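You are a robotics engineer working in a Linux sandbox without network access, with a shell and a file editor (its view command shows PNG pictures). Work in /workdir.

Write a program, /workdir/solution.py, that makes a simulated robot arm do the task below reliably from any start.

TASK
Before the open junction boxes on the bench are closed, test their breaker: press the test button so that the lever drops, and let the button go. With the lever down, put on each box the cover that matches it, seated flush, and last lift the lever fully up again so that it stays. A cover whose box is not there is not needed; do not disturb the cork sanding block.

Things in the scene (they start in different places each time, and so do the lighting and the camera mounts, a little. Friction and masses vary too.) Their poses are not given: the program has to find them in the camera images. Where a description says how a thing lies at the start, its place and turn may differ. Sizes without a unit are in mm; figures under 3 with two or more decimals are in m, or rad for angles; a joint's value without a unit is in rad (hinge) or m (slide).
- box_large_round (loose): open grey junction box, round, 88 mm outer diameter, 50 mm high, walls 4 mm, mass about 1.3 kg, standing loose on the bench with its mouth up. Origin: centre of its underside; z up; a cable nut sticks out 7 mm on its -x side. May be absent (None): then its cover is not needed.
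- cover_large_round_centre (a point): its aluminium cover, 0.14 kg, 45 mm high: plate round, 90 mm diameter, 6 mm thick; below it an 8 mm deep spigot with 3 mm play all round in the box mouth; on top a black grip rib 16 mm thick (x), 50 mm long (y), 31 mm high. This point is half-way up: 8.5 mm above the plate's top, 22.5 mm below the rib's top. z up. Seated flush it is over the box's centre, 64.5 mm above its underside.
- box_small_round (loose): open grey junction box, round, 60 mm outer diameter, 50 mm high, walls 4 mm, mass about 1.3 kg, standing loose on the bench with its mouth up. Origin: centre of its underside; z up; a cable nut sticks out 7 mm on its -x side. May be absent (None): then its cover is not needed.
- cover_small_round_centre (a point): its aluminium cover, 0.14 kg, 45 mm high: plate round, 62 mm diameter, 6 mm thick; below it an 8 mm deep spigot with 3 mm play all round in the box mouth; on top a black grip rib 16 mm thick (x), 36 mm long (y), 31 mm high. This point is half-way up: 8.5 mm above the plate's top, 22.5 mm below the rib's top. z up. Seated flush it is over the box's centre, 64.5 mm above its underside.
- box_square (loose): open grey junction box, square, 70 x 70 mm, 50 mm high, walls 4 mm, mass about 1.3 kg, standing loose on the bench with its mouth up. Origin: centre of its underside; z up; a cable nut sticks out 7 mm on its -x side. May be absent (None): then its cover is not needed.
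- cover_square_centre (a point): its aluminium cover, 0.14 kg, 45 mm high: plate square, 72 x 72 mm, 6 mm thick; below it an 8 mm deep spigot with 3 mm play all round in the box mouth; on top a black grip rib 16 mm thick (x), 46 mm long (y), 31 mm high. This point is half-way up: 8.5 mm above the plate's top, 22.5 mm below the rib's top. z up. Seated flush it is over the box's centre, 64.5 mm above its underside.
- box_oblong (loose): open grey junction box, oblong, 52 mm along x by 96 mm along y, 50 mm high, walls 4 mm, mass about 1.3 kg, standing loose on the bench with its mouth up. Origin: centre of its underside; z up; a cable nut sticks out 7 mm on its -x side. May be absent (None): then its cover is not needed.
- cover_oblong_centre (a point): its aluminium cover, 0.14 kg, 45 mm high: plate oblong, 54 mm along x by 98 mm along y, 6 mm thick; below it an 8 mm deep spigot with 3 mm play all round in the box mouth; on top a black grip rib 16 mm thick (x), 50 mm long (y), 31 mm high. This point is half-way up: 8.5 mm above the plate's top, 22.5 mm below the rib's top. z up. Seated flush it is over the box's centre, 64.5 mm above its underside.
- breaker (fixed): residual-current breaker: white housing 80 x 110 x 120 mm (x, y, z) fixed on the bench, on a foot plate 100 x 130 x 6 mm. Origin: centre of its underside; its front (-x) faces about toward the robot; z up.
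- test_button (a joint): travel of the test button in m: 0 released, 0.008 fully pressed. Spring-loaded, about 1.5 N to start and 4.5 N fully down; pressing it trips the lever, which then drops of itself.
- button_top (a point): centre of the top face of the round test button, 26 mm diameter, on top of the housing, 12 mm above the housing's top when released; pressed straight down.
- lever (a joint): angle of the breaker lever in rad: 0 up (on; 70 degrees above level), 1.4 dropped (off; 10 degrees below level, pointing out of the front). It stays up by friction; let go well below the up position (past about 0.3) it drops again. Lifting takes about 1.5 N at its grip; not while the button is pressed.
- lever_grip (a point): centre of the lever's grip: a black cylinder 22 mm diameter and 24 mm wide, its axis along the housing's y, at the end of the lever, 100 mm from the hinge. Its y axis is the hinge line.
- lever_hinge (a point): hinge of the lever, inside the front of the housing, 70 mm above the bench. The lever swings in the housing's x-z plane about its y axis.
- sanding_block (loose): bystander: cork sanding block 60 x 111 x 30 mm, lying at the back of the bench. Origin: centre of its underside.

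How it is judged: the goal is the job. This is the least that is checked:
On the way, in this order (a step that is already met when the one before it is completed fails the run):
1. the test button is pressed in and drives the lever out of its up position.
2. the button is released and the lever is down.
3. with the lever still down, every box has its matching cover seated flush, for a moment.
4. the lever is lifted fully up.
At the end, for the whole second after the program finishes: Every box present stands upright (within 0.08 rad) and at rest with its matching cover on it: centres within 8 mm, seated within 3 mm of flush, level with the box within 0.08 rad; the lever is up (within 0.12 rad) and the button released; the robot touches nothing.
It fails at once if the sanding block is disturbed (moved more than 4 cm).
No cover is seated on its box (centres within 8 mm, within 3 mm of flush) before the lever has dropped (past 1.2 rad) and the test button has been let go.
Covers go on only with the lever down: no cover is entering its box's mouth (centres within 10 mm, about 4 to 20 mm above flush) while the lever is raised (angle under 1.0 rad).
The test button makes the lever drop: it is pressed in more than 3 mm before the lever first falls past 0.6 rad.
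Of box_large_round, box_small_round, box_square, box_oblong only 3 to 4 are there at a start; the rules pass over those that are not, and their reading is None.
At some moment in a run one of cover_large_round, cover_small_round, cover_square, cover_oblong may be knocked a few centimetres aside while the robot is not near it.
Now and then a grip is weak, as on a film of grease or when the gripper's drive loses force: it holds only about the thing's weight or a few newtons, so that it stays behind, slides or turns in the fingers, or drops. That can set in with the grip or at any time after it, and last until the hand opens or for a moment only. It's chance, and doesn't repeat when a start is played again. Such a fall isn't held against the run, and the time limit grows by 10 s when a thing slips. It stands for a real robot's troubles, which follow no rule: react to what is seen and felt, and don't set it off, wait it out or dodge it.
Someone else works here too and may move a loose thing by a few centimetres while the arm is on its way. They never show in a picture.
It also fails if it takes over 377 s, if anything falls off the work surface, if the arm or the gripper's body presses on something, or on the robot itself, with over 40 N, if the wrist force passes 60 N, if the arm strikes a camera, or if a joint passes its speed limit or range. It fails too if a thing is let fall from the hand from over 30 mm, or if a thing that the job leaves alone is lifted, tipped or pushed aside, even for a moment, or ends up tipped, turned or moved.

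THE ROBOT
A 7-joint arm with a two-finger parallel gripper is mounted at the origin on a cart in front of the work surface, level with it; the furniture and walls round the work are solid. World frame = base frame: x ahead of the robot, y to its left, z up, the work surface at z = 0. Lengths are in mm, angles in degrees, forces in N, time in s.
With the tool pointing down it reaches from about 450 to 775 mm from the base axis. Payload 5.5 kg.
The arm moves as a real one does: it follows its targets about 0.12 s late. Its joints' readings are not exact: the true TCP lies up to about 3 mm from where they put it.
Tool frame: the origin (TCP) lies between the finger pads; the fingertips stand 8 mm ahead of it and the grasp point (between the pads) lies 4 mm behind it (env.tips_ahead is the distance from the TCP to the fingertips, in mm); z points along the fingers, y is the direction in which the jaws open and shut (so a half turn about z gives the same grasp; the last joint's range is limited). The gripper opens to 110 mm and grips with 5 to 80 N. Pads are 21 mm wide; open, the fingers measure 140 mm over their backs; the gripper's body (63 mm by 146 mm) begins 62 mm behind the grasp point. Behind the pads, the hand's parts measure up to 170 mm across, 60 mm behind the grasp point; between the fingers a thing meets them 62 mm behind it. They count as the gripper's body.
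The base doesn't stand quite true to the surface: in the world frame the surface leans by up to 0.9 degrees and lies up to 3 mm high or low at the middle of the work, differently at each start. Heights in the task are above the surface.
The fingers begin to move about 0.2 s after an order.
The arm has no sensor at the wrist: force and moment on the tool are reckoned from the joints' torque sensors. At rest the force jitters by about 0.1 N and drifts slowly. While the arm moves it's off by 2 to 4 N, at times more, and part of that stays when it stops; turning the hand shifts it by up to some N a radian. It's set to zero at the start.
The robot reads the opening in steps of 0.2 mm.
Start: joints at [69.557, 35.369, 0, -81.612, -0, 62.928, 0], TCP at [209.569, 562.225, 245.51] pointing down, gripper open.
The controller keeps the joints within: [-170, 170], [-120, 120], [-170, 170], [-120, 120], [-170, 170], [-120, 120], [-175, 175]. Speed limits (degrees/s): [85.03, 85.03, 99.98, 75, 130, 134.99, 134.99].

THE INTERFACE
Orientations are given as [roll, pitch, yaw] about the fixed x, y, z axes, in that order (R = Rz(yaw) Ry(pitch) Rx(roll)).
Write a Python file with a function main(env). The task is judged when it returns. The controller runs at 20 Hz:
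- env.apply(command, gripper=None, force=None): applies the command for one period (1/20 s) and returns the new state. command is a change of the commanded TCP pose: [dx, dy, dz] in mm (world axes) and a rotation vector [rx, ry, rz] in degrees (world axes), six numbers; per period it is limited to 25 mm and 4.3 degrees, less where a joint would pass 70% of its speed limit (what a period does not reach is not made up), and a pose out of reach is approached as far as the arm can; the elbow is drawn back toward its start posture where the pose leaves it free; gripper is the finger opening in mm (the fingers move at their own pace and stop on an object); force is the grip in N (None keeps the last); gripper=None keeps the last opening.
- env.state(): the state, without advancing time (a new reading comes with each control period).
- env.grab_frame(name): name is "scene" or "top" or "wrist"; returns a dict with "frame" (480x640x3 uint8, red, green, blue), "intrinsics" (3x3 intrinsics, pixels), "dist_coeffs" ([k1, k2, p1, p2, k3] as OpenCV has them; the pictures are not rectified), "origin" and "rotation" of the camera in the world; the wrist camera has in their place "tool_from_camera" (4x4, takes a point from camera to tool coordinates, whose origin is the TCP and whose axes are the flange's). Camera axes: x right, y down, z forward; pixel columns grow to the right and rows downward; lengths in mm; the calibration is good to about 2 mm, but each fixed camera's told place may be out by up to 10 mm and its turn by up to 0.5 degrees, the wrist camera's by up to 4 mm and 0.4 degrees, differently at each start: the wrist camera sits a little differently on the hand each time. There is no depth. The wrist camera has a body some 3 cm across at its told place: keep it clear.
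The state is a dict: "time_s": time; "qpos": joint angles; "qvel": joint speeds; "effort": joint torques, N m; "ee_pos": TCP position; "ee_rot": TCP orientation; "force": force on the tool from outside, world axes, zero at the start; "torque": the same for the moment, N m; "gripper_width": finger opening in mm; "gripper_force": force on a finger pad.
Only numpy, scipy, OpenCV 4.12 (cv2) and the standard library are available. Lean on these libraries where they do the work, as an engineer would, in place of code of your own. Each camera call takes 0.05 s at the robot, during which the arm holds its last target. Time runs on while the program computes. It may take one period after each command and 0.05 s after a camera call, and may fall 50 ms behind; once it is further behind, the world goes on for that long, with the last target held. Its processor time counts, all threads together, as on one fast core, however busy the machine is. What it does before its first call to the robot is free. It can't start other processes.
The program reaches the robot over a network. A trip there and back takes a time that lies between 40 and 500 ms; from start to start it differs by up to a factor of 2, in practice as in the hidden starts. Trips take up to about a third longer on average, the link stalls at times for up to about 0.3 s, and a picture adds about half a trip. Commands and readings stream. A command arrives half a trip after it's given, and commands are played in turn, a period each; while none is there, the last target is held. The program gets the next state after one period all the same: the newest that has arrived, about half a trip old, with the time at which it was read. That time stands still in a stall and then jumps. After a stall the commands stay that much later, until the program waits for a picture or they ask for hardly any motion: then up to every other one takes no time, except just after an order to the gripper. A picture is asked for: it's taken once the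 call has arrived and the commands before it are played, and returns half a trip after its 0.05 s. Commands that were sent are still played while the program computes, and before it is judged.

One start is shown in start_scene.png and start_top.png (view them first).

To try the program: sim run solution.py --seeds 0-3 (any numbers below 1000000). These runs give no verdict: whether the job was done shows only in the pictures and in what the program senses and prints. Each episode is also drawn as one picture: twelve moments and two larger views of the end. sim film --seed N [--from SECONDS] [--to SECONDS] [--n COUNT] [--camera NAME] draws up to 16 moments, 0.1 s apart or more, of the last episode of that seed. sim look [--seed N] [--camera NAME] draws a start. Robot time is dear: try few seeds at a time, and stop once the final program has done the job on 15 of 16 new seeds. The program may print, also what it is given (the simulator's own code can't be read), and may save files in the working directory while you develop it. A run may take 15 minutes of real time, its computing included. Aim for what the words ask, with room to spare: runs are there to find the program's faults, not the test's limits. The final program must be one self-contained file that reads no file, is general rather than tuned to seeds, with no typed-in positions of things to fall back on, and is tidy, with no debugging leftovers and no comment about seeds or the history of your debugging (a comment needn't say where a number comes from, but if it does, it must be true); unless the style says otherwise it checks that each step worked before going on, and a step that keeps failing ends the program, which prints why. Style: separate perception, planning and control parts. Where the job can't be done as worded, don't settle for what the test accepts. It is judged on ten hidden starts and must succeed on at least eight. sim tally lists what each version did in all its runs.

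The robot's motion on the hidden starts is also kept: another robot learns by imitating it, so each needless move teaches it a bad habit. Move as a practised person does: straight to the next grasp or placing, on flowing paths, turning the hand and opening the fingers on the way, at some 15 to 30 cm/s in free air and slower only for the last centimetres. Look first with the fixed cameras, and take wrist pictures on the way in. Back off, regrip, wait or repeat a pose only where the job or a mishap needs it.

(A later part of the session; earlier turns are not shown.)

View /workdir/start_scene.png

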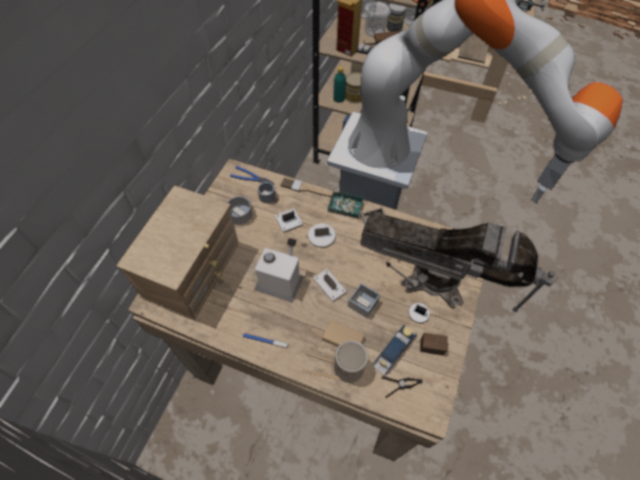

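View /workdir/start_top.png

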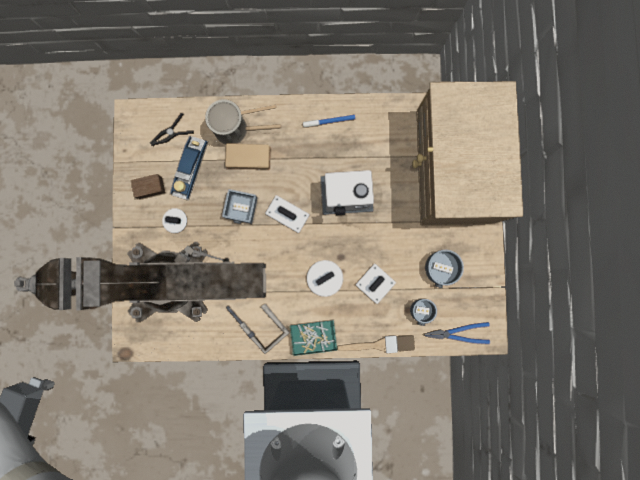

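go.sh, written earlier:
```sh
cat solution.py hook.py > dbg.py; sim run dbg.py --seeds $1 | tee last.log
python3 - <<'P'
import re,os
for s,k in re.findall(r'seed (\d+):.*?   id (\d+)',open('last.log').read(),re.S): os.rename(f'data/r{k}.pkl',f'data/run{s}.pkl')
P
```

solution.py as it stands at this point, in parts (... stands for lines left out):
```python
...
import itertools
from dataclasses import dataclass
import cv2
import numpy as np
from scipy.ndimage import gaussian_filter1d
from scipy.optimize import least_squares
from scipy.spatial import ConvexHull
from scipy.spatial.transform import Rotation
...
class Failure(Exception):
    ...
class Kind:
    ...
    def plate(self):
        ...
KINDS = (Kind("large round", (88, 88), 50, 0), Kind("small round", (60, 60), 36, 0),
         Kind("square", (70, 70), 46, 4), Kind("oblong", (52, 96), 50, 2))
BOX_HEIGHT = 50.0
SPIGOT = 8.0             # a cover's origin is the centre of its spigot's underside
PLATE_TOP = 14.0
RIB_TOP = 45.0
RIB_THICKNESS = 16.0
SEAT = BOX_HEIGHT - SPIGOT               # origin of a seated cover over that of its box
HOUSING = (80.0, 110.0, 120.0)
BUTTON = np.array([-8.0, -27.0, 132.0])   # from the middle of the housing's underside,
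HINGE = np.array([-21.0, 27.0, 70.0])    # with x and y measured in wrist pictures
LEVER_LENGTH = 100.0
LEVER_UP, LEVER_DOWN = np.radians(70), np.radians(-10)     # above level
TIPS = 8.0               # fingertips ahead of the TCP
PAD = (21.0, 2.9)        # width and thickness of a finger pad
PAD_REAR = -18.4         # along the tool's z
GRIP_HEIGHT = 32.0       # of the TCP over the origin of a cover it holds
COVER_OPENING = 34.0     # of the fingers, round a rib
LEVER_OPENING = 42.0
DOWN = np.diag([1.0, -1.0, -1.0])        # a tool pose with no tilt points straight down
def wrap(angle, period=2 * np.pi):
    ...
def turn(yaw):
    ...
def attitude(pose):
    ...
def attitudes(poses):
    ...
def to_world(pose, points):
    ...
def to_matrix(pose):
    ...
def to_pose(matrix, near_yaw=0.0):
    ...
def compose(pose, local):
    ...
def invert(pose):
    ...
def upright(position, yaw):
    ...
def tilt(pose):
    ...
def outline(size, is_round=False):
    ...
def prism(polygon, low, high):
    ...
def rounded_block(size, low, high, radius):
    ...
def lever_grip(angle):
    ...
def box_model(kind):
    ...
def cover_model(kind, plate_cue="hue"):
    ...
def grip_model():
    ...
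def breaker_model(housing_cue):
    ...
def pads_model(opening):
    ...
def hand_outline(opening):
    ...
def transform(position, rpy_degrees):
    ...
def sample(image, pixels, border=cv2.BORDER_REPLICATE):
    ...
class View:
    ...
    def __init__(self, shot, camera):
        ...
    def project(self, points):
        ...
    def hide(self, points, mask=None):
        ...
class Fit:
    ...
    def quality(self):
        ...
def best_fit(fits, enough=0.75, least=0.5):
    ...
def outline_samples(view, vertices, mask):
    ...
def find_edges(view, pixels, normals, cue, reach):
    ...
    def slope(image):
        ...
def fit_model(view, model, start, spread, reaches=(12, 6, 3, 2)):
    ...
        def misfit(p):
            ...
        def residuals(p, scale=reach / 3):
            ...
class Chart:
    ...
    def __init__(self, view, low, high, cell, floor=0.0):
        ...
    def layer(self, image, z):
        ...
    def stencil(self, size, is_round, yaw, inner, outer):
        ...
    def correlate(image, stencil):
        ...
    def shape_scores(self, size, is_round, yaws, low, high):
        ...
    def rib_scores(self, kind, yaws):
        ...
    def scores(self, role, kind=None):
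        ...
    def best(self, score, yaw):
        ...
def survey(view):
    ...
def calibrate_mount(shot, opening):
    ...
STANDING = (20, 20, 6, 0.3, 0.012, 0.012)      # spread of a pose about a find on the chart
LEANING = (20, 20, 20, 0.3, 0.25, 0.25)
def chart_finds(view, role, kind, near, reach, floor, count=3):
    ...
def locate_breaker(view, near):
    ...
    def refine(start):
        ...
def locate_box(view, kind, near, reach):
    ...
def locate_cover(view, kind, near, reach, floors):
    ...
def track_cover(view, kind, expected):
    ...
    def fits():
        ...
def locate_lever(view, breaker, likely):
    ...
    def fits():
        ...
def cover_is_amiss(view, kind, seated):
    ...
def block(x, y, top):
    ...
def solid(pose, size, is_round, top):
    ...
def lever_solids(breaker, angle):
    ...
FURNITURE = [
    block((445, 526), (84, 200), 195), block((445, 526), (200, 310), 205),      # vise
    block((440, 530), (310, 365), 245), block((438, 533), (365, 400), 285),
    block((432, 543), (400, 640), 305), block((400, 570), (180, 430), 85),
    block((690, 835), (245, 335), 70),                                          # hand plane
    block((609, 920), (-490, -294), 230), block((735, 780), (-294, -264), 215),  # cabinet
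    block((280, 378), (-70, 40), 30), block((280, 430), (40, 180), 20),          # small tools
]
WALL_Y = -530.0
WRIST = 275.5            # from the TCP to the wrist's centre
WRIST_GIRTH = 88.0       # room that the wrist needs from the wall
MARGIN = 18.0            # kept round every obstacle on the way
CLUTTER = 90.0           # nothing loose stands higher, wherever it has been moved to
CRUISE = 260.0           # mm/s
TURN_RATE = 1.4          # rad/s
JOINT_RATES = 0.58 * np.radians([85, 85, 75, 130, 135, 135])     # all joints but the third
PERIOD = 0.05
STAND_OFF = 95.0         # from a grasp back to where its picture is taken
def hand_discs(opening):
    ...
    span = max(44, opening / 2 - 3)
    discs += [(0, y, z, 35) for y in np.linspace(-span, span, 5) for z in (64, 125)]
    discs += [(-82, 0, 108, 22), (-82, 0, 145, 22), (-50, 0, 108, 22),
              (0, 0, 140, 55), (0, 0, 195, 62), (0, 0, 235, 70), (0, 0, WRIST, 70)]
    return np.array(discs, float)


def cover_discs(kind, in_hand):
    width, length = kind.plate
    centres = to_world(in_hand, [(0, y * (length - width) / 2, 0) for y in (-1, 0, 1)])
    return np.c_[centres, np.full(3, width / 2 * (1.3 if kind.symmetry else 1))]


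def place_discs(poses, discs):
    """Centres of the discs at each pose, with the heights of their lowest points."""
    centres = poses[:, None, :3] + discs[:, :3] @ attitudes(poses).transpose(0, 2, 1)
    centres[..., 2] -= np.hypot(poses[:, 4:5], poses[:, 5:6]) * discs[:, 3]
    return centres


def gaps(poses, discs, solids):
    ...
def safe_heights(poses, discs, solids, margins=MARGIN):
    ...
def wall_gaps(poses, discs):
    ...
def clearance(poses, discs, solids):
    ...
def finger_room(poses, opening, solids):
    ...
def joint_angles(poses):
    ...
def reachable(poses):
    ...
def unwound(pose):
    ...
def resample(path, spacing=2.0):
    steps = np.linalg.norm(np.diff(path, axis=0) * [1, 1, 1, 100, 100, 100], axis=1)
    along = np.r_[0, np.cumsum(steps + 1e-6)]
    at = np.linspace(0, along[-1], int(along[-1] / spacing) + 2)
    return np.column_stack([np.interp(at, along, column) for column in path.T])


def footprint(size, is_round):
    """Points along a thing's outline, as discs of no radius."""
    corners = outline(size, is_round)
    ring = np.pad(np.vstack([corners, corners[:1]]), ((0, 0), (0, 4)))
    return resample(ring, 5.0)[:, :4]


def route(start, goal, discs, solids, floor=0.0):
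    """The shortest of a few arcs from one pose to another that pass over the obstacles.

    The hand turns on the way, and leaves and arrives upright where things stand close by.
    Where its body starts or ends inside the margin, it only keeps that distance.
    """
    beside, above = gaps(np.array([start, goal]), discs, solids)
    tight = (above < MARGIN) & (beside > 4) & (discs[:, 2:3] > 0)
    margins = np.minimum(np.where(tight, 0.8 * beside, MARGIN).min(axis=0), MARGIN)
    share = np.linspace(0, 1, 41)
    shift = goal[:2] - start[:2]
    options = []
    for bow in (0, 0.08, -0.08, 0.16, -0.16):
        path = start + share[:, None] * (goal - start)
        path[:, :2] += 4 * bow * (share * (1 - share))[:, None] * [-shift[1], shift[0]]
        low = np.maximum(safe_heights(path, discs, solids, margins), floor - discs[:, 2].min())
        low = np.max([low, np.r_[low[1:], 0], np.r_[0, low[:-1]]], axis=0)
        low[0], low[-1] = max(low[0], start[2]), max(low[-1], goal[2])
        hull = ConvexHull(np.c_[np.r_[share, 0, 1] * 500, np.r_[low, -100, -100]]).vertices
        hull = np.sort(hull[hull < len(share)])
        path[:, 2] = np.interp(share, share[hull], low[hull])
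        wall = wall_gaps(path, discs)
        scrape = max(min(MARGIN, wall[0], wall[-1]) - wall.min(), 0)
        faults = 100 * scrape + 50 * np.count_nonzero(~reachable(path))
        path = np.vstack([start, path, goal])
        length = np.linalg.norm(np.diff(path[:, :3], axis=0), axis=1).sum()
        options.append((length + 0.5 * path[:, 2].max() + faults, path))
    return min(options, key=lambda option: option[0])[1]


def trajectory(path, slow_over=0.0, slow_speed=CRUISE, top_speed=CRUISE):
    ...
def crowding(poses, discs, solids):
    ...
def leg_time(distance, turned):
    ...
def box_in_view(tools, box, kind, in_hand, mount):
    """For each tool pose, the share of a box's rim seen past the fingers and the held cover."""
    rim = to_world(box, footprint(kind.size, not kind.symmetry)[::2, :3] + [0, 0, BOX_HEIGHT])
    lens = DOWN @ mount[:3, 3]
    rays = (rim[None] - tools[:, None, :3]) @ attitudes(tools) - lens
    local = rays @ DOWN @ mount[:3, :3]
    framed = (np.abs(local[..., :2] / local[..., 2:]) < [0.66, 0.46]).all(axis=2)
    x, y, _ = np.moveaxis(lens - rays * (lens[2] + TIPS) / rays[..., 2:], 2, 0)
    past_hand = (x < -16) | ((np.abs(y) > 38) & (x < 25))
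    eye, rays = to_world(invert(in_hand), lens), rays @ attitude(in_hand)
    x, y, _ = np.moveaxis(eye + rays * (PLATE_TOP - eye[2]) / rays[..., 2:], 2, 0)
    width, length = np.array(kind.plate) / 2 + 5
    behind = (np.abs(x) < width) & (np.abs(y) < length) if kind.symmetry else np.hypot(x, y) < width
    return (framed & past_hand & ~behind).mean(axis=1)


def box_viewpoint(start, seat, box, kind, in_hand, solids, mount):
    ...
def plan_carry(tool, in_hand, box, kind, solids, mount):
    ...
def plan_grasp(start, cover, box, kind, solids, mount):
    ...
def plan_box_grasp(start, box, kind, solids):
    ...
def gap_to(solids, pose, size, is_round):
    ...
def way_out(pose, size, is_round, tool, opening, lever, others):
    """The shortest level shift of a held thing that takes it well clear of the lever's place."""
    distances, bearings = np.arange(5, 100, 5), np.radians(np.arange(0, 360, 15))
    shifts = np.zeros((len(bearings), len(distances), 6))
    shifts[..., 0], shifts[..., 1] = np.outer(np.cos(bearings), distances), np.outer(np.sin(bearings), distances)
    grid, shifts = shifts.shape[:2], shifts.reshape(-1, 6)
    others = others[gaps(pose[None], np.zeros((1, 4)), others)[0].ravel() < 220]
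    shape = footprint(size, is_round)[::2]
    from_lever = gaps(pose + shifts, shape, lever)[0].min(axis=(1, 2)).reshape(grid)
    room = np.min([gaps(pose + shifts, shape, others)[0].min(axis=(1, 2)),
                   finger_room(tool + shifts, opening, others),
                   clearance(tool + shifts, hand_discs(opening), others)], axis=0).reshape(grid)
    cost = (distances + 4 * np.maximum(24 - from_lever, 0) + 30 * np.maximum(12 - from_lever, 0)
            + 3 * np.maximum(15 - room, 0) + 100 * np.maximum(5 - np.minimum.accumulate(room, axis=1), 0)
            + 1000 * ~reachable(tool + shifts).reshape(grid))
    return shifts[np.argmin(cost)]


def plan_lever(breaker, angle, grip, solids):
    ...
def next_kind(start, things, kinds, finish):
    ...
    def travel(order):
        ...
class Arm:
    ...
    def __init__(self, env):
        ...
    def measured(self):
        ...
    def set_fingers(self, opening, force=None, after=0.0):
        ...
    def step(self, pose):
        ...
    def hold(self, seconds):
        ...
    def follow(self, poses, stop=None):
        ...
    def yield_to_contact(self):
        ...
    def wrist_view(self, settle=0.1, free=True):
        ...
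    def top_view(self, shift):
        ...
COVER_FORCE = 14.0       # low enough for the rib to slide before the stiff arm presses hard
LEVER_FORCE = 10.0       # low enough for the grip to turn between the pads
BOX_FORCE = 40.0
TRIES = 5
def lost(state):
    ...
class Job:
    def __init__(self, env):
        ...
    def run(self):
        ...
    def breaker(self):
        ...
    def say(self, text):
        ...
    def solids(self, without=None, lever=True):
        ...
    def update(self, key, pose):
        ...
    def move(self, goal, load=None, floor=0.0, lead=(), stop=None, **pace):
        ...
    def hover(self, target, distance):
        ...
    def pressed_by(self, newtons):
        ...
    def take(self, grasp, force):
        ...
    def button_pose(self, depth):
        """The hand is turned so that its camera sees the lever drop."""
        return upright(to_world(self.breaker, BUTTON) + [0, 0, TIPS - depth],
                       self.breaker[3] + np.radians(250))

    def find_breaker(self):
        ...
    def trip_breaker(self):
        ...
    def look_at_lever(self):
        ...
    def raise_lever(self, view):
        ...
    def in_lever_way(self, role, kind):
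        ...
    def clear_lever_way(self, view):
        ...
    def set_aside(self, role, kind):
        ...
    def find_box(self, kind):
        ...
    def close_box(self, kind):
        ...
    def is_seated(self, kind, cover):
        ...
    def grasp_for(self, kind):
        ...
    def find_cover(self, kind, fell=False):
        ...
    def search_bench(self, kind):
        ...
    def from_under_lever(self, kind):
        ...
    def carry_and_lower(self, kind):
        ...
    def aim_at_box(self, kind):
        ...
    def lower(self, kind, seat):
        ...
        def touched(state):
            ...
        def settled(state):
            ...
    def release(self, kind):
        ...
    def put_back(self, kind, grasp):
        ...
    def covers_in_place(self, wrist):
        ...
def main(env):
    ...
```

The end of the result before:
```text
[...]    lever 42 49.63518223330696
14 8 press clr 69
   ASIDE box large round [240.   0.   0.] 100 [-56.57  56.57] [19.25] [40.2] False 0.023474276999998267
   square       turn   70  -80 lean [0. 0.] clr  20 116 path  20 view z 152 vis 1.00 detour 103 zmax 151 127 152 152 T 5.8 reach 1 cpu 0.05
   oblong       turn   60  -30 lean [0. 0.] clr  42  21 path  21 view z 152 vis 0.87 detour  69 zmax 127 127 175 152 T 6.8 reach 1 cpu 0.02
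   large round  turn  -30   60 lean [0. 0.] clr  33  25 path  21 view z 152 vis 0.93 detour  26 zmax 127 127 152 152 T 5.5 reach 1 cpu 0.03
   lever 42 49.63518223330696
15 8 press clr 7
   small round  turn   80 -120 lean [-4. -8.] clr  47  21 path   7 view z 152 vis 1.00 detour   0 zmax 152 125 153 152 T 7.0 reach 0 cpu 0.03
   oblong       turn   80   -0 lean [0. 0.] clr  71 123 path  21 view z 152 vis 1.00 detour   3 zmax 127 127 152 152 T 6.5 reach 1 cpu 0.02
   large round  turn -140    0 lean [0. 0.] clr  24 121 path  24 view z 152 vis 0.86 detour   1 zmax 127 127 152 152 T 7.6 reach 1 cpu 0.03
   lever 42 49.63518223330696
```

```bash
cd /workdir; python3 - <<'E'
s=open('solution.py').read()
def rep(a,b):
    global s
    assert a in s,a
    s=s.replace(a,b)
a=s.index("def cover_discs");b=s.index("def place_discs")
s=s[:a]+'''def footprint(size, is_round, spacing=5.0):
    """Points along a thing's outline, as discs of no radius."""
    corners = np.pad(outline(size, is_round), ((0, 0), (0, 2)))
    if is_round:
        return corners[::int(spacing / 10) + 1]
    return np.vstack([np.linspace(a, b, int(np.linalg.norm(b - a) / spacing) + 1, endpoint=False)
                      for a, b in zip(corners, np.roll(corners, -1, axis=0))])


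def cover_discs(kind, in_hand):
    discs = np.array([[0, 0, 0, kind.plate[0] / 2]])
    if kind.symmetry:
        discs = np.vstack([discs, footprint(kind.plate, False, 40)])
    return np.c_[to_world(in_hand, discs[:, :3]), discs[:, 3]]


'''+s[b:]
a=s.rindex("def footprint");b=s.index("def route")
s=s[:a]+s[b:]
rep("footprint(kind.size, not kind.symmetry)[::2, :3]","footprint(kind.size, not kind.symmetry, 10)[:, :3]")
rep("footprint(size, is_round)[::2]","footprint(size, is_round, 10)")
rep("    Where its body starts or ends inside the margin, it only keeps that distance.","    Where it starts or ends inside the margin of something tall, it only keeps that distance.")
rep("(beside > 4) & (discs[:, 2:3] > 0)","(beside > 4) & ((discs[:, 2:3] > 0) | (solids[:, 6] > CLUTTER + 15))")
rep('''        return upright(to_world(self.breaker, BUTTON) + [0, 0, TIPS - depth],
                       self.breaker[3] + np.radians(250))
''','''        poses = np.array([upright(to_world(self.breaker, BUTTON) + [0, 0, TIPS], self.breaker[3] + yaw)
                          for yaw in np.radians([250, 265, 280])])
        return poses[np.argmin(crowding(poses, hand_discs(0), self.solids()))] - upright((0, 0, depth), 0)
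''')
open('solution.py','w').write(s)
E
python3 t5.py | grep -E -A4 "^(9|12|15) "; for s in 14 9 4 5; do bash go.sh $s; done
```

```text
9 9 press clr 69
   square       turn   40  -50 lean [-0. -8.] clr  22  94 path  22 view z 152 vis 1.00 detour   1 zmax 187 126 152 152 T 6.0 reach 1 cpu 0.03
   oblong       turn   40 -150 lean [ -0. -24.] clr  22  11 path  11 view z 152 vis 0.84 detour  16 zmax 118 118 157 245 T 7.2 reach 1 cpu 0.08
   large round  turn  -10    0 lean [0. 0.] clr  33  39 path  11 view z 152 vis 0.85 detour   2 zmax 221 127 152 152 T 5.5 reach 1 cpu 0.03
   small round  turn   50    0 lean [0. 0.] clr  38 120 path  38 view z 152 vis 0.90 detour   1 zmax 127 127 152 152 T 6.8 reach 1 cpu 0.03
--
12 8 press clr 54
   small round  turn   60    0 lean [ 0. -8.] clr 109  26 path  26 view z 152 vis 1.00 detour   4 zmax 151 126 152 152 T 5.9 reach 1 cpu 0.03
   large round  turn -100 -120 lean [0. 0.] clr  33  18 path  18 view z 152 vis 1.00 detour  29 zmax 127 127 152 152 T 7.0 reach 1 cpu 0.03
   oblong       turn   10  -20 lean [0. 0.] clr  22 130 path  16 view z 152 vis 1.00 detour  19 zmax 149 127 152 152 T 5.9 reach 1 cpu 0.02
   lever 42 55.0
--
15 8 press clr 28
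   small round  turn   50 -120 lean [-4. -8.] clr  47  21 path  19 view z 152 vis 1.00 detour   0 zmax 152 125 153 152 T 6.9 reach 0 cpu 0.03
   oblong       turn   80   -0 lean [0. 0.] clr  71 123 path  21 view z 152 vis 1.00 detour   3 zmax 127 127 152 152 T 6.5 reach 1 cpu 0.02
   large round  turn -140    0 lean [0. 0.] clr  24 121 path  24 view z 152 vis 0.85 detour   1 zmax 127 127 152 152 T 7.6 reach 1 cpu 0.03
   lever 42 49.63518223330696
seed 14: ran (49.3 s, 2.63 s of it while the program computed)
  peaks (forces smoothed over 0.04 s; joint_speed as a share of its limit): {'wrist_N': 15.94, 'joint_speed': 0.57}; upsets: ['cover_oblong knocked at 47.6 s']
  printed:
            fit [661.5 -84.5   1.5] [-5.7 -0.5 -0.8] [0.99 0.69 0.98] [1.   0.88 0.28] 0.12s
            fit [517.6 -90.5  -2. ] [-2.1 -0.4 -0.1] [0.85] [1.] 0.02s
            fit [518.5 -91.5  -1.2] [ 0.3 -0.5 -0.4] [0.96] [1.] 0.02s
      7.4 s  the large round box is in the lever's way: setting it aside
            fit [ 512.  -115.7   -0.9] [-1.2 -0.4 -0.5] [0.78] [1.] 0.02s
            fit [544.  -45.6  51. ] [-5.6 -0.2 -0. ] [0.88] [1.] 0.01s
     14.0 s  the button has tripped the lever
            fit [ 549.2 -210.2    0.3] [49.3 -0.5 -0.1] [1.   0.99] [1.   0.94] 0.06s
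            fit [ 464.  -342.7  120.5] [330.   -2.5  -0.1] [1.   0.77] [0.36 0.62] 0.01s
            fit [ 423.4 -276.8   -0.2] [-29.3  -0.   -0.6] [1.] [0.87] 0.02s
            fit [ 423.5 -277.1   41.5] [330.7  -0.   -0.6] [0.99 0.79] [1.   0.54] 0.03s
     22.7 s  the square box is closed
            fit [ 442.  -159.3   -0.8] [32.9 -1.2 -0.6] [0.84 0.99] [1.   0.97] 0.29s
            fit [705.6 273.7 120.4] [359.7  -1.4   0.2] [1.  0.7] [0.38 0.5 ] 0.01s
            fit [636.1 335.1  -1.2] [-2.4 -0.3 -0.3] [0.99] [0.94] 0.03s
            fit [636.3 334.5  40.7] [357.8  -2.1  -0.6] [0.99 0.78] [1.   0.56] 0.03s
     32.5 s  the oblong box is closed
            fit [640.8 210.6  -1.8] [-27.2  -0.2  -0.6] [1. 1.] [1. 1.] 0.04s
            fit [532.6   2.4 120.7] [272.7   0.1  -0.2] [1.   0.83] [0.3  0.68] 0.01s
            fit [ 510.5 -116.    -2. ] [ 0.6 -0.5 -0.4] [0.94] [0.86] 0.02s
            fit [ 510.7 -116.2   41.3] [272.7   0.3  -0.4] [0.99 0.65] [0.97 0.64] 0.44s
     40.5 s  the large round box is closed
            fit [544.6 -46.1  51.1] [-5.7 -0.   0. ] [0.9] [1.] 0.01s
            fit [606.2 -51.6 163.8] [-5.8 -0.  -0. ] [1.] [1.] 0.01s
     47.5 s  the lever is up, 69 degrees above level
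     47.5 s  done: the boxes are closed and the breaker is on
       id 462313
seed 14 drawn, picture: /workdir/pics/film_24_14.png
1 run
seed 9: ran (58.93 s, 2.4 s of it while the program computed)
  peaks (forces smoothed over 0.04 s; joint_speed as a share of its limit): {'wrist_N': 27.13, 'joint_speed': 0.51}; upsets: ['cover_large_round was moved 22 mm at 32.7 s', 'cover_oblong knocked at 40.7 s']
  printed:
            fit [ 669.5 -123.5   -0.2] [-3.3 -0.4  0. ] [0.92 0.84 1.  ] [1.   0.88 0.53] 0.06s
            fit [ 463.6 -152.9   -2.7] [ 2.  -0.2  0.2] [1.] [1.] 0.02s
            fit [551.3 -89.6  51.7] [-3.3 -0.2 -0. ] [0.89] [1.] 0.00s
      7.8 s  the button has tripped the lever
            fit [ 484.6 -463.5    2.4] [16.4 -0.1  0.4] [1.   0.92] [1.   0.92] 0.06s
            fit [ 438.2 -343.5  120.6] [329.9  -0.4   0.3] [0.96 0.95] [0.38 0.65] 0.01s
            fit [ 425.9 -282.8    1.6] [-29.2  -0.2  -0. ] [0.97] [1.] 0.02s
            fit [ 424.8 -284.4   42.2] [330.9   1.2   0.3] [0.72 0.85] [1.   0.56] 0.19s
     16.5 s  the square box is closed
            fit [ 538.5 -246.3    0.6] [13.  -0.   0.2] [1.   0.99] [1.   0.92] 0.06s
     21.1 s  the oblong cover slipped out of the fingers
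            fit [ 538.2 -243.6    0.5] [13.1  0.2  0.3] [0.98 1.  ] [1.   0.93] 0.09s
            fit [455.1 -93.6 120. ] [220.2  -0.3  -0.1] [1.   0.87] [0.39 0.6 ] 0.01s
            fit [474.2  25.4  -1.7] [35.3 -0.3  0.6] [0.93] [1.] 0.03s
            fit [474.2  25.2  41.6] [215.   -0.1  -0.6] [0.99 0.76] [1.   0.64] 0.01s
     31.4 s  the oblong box is closed
            fit [617.9 166.3  -2.8] [29.7 -0.3  0.2] [1.   0.99] [0.92 0.91] 0.04s
     33.6 s  the large round cover is 25 mm from where it was expected
            fit [650.7  90.5 120.5] [29.9 -0.4  0. ] [1.   0.93] [0.27 0.67] 0.02s
            fit [633.6  18.5  -2.1] [-1.3 -0.4  0.3] [1.] [0.88] 0.02s
            fit [633.4  19.3  42.3] [29.7 -0.3  0.2] [0.83 0.75] [0.87 0.62] 0.04s
     39.3 s  the large round box is closed
            fit [640.8 326.3  -4.6] [75.6  0.1  0.2] [0.9 1. ] [1.   0.88] 0.04s
            fit [508.1 -74.6 122.3] [76.7  1.5 -1.2] [0.92 0.76] [0.33 0.54] 0.02s
            fit [ 464.1 -154.6   -1.7] [-4.6 -0.4  0.4] [1.] [1.] 0.02s
            fit [ 460.8 -154.2   46. ] [75.6 10.5  0.6] [0.83 0.74] [1.   0.46] 0.07s
     48.9 s  the small round cover is not flush
            fit [ 461.  -154.4   36.9] [75.8 -1.   0.5] [0.87 0.98] [1.   0.88] 0.06s
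     50.7 s  the small round box is closed
            fit [552.3 -90.4  52.1] [-3.2 -0.  -0. ] [0.88] [1.] 0.00s
            fit [613.9 -92.9 163.9] [-3.3 -0.1 -0. ] [1.] [1.] 0.01s
     57.1 s  the lever is up, 69 degrees above level
     57.1 s  done: the boxes are closed and the breaker is on
       id 487746
seed 9 drawn, picture: /workdir/pics/film_25_9.png
1 run
seed 4: ran (44.74 s, 1.7 s of it while the program computed)
  peaks (forces smoothed over 0.04 s; joint_speed as a share of its limit): {'wrist_N': 19.72, 'joint_speed': 0.58}
  printed:
            fit [ 691.5 -161.5    3. ] [-17.   -0.5   0.2] [0.97 0.92 0.98] [1.   0.95 0.25] 0.06s
            fit [514.3 -74.4   2.4] [ 4.4 -0.4 -0. ] [1.] [1.] 0.03s
            fit [ 585.1 -100.    55. ] [-16.9  -0.1  -0. ] [0.89] [1.] 0.01s
      8.3 s  the button has tripped the lever
            fit [ 464.  -462.4    3.8] [-61.8  -0.4  -0.3] [1. 1.] [1.   0.87] 0.04s
            fit [696.7  40.8 119.9] [328.   -0.9  -0.1] [0.92 0.99] [0.36 0.6 ] 0.01s
            fit [716.5  85.    0.8] [ 4.6 -0.5  0.5] [0.92] [1.] 0.02s
            fit [716.8  85.9  43.6] [328.2   0.2   0.3] [0.97 0.81] [1.   0.55] 0.02s
     18.4 s  the small round box is closed
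            fit [619.6 136.7   2.3] [ 6.7 -0.4  0.2] [1.   0.99] [1.   0.96] 0.06s
            fit [573.3 196.8 127. ] [359.9  -0.1   0.2] [1.   0.85] [0.28 0.5 ] 0.01s
            fit [639.1 259.    2.5] [-0.5 -0.4  0. ] [0.93] [0.92] 0.03s
            fit [639.1 257.3  44.9] [359.6  -4.    0.2] [0.98 0.95] [0.87 0.48] 0.03s
     26.5 s  the oblong box is closed
            fit [ 423.3 -192.5    4.1] [52.6  0.2  0.3] [1. 1.] [1.   0.87] 0.06s
            fit [ 456.4 -122.5  120.6] [94.4  0.7  0.1] [1.   0.99] [0.26 0.61] 0.02s
            fit [515.2 -75.1   4. ] [ 4.5 -0.   0.2] [0.94] [1.] 0.03s
            fit [514.4 -75.2  44.5] [94.6 -1.1  0.1] [0.86 0.97] [0.9  0.54] 0.03s
     36.0 s  the square box is closed
            fit [ 585.4 -100.4   55.2] [-16.9  -0.   -0. ] [0.9] [1.] 0.01s
            fit [ 643.9 -117.5  166.3] [-17.  -0.  -0.] [1.] [1.] 0.01s
     42.9 s  the lever is up, 68 degrees above level
     42.9 s  done: the boxes are closed and the breaker is on
       id 509829
seed 4 drawn, picture: /workdir/pics/film_26_4.png
1 run
seed 5: ran (54.29 s, 2.15 s of it while the program computed)
  peaks (forces smoothed over 0.04 s; joint_speed as a share of its limit): {'wrist_N': 29.09, 'joint_speed': 0.56}
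  printed:
            fit [ 643.9 -118.    -1.1] [ 0.2  0.6 -0.1] [0.97 0.93 1.  ] [1.   0.92 0.26] 0.06s
            fit [488.8 -27.6  -3.2] [-1.   0.6  0.3] [1.] [1.] 0.02s
            fit [523.6 -92.1  50. ] [ 0.3 -0.1 -0. ] [0.91] [1.] 0.00s
      8.4 s  the button has tripped the lever
            fit [698.6  15.8  -0.7] [-63.5  -0.1   0.5] [0.99 0.99] [1.   0.95] 0.05s
     13.0 s  the oblong cover slipped out of the fingers
            fit [698.8  16.5  -0.5] [-63.6  -0.1   0.3] [1. 1.] [1. 1.] 0.08s
            fit [ 540.1 -329.7  158.1] [390.3  -0.6  -0.3] [1.   0.94] [0.27 0.53] 0.01s
            fit [ 479.  -435.7   -5.8] [31.8  0.3  0.2] [0.95] [1.] 0.04s
            fit [ 478.8 -435.9   35.6] [391.4  -0.5  -0.4] [1.   0.72] [0.88 0.58] 0.03s
     22.7 s  the oblong box is closed
            fit [ 523.9 -268.8   -5.8] [-59.8  -0.1   0.3] [1. 1.] [1.   0.88] 0.04s
            fit [ 448.5 -259.   126.3] [300.8 -11.2   0.6] [0.8  0.77] [0.32 0.51] 0.09s
            fit [ 437.  -198.8   -5.1] [0.2 0.5 0.3] [1.] [1.] 0.02s
     30.4 s  the small round cover has not gone in
            fit [ 389.2 -238.5  125.9] [300.3  -1.1  -0.6] [1.   0.82] [0.29 0.49] 0.02s
            fit [ 437.6 -200.3   -4.3] [-0.8  0.1 -0. ] [0.92] [1.] 0.02s
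            fit [ 436.6 -200.7   40. ] [300.3  -3.8   0.4] [0.91 0.84] [0.89 0.44] 0.04s
     34.7 s  the small round box is closed
            fit [646.3 284.1   3. ] [-60.9   0.3   0.8] [1.   0.99] [1.   0.95] 0.04s
            fit [591.8  59.4 120.4] [239.    0.7   0.1] [1.   0.99] [0.26 0.67] 0.01s
            fit [486.9 -28.4  -3.2] [1.  0.7 0.4] [1.] [0.94] 0.02s
            fit [486.  -27.8  42.6] [239.2  -1.9   0.5] [0.87 0.75] [0.83 0.55] 0.24s
     45.0 s  the large round box is closed
            fit [524.3 -92.9  50.5] [ 0.2  0.1 -0. ] [0.9] [1.] 0.01s
            fit [587.2 -93.4 161.6] [ 0.2  0.1 -0. ] [1.] [1.] 0.01s
     52.4 s  the lever is up, 69 degrees above level
     52.4 s  done: the boxes are closed and the breaker is on
       id 473410
seed 5 drawn, picture: /workdir/pics/film_27_5.png
1 run
```

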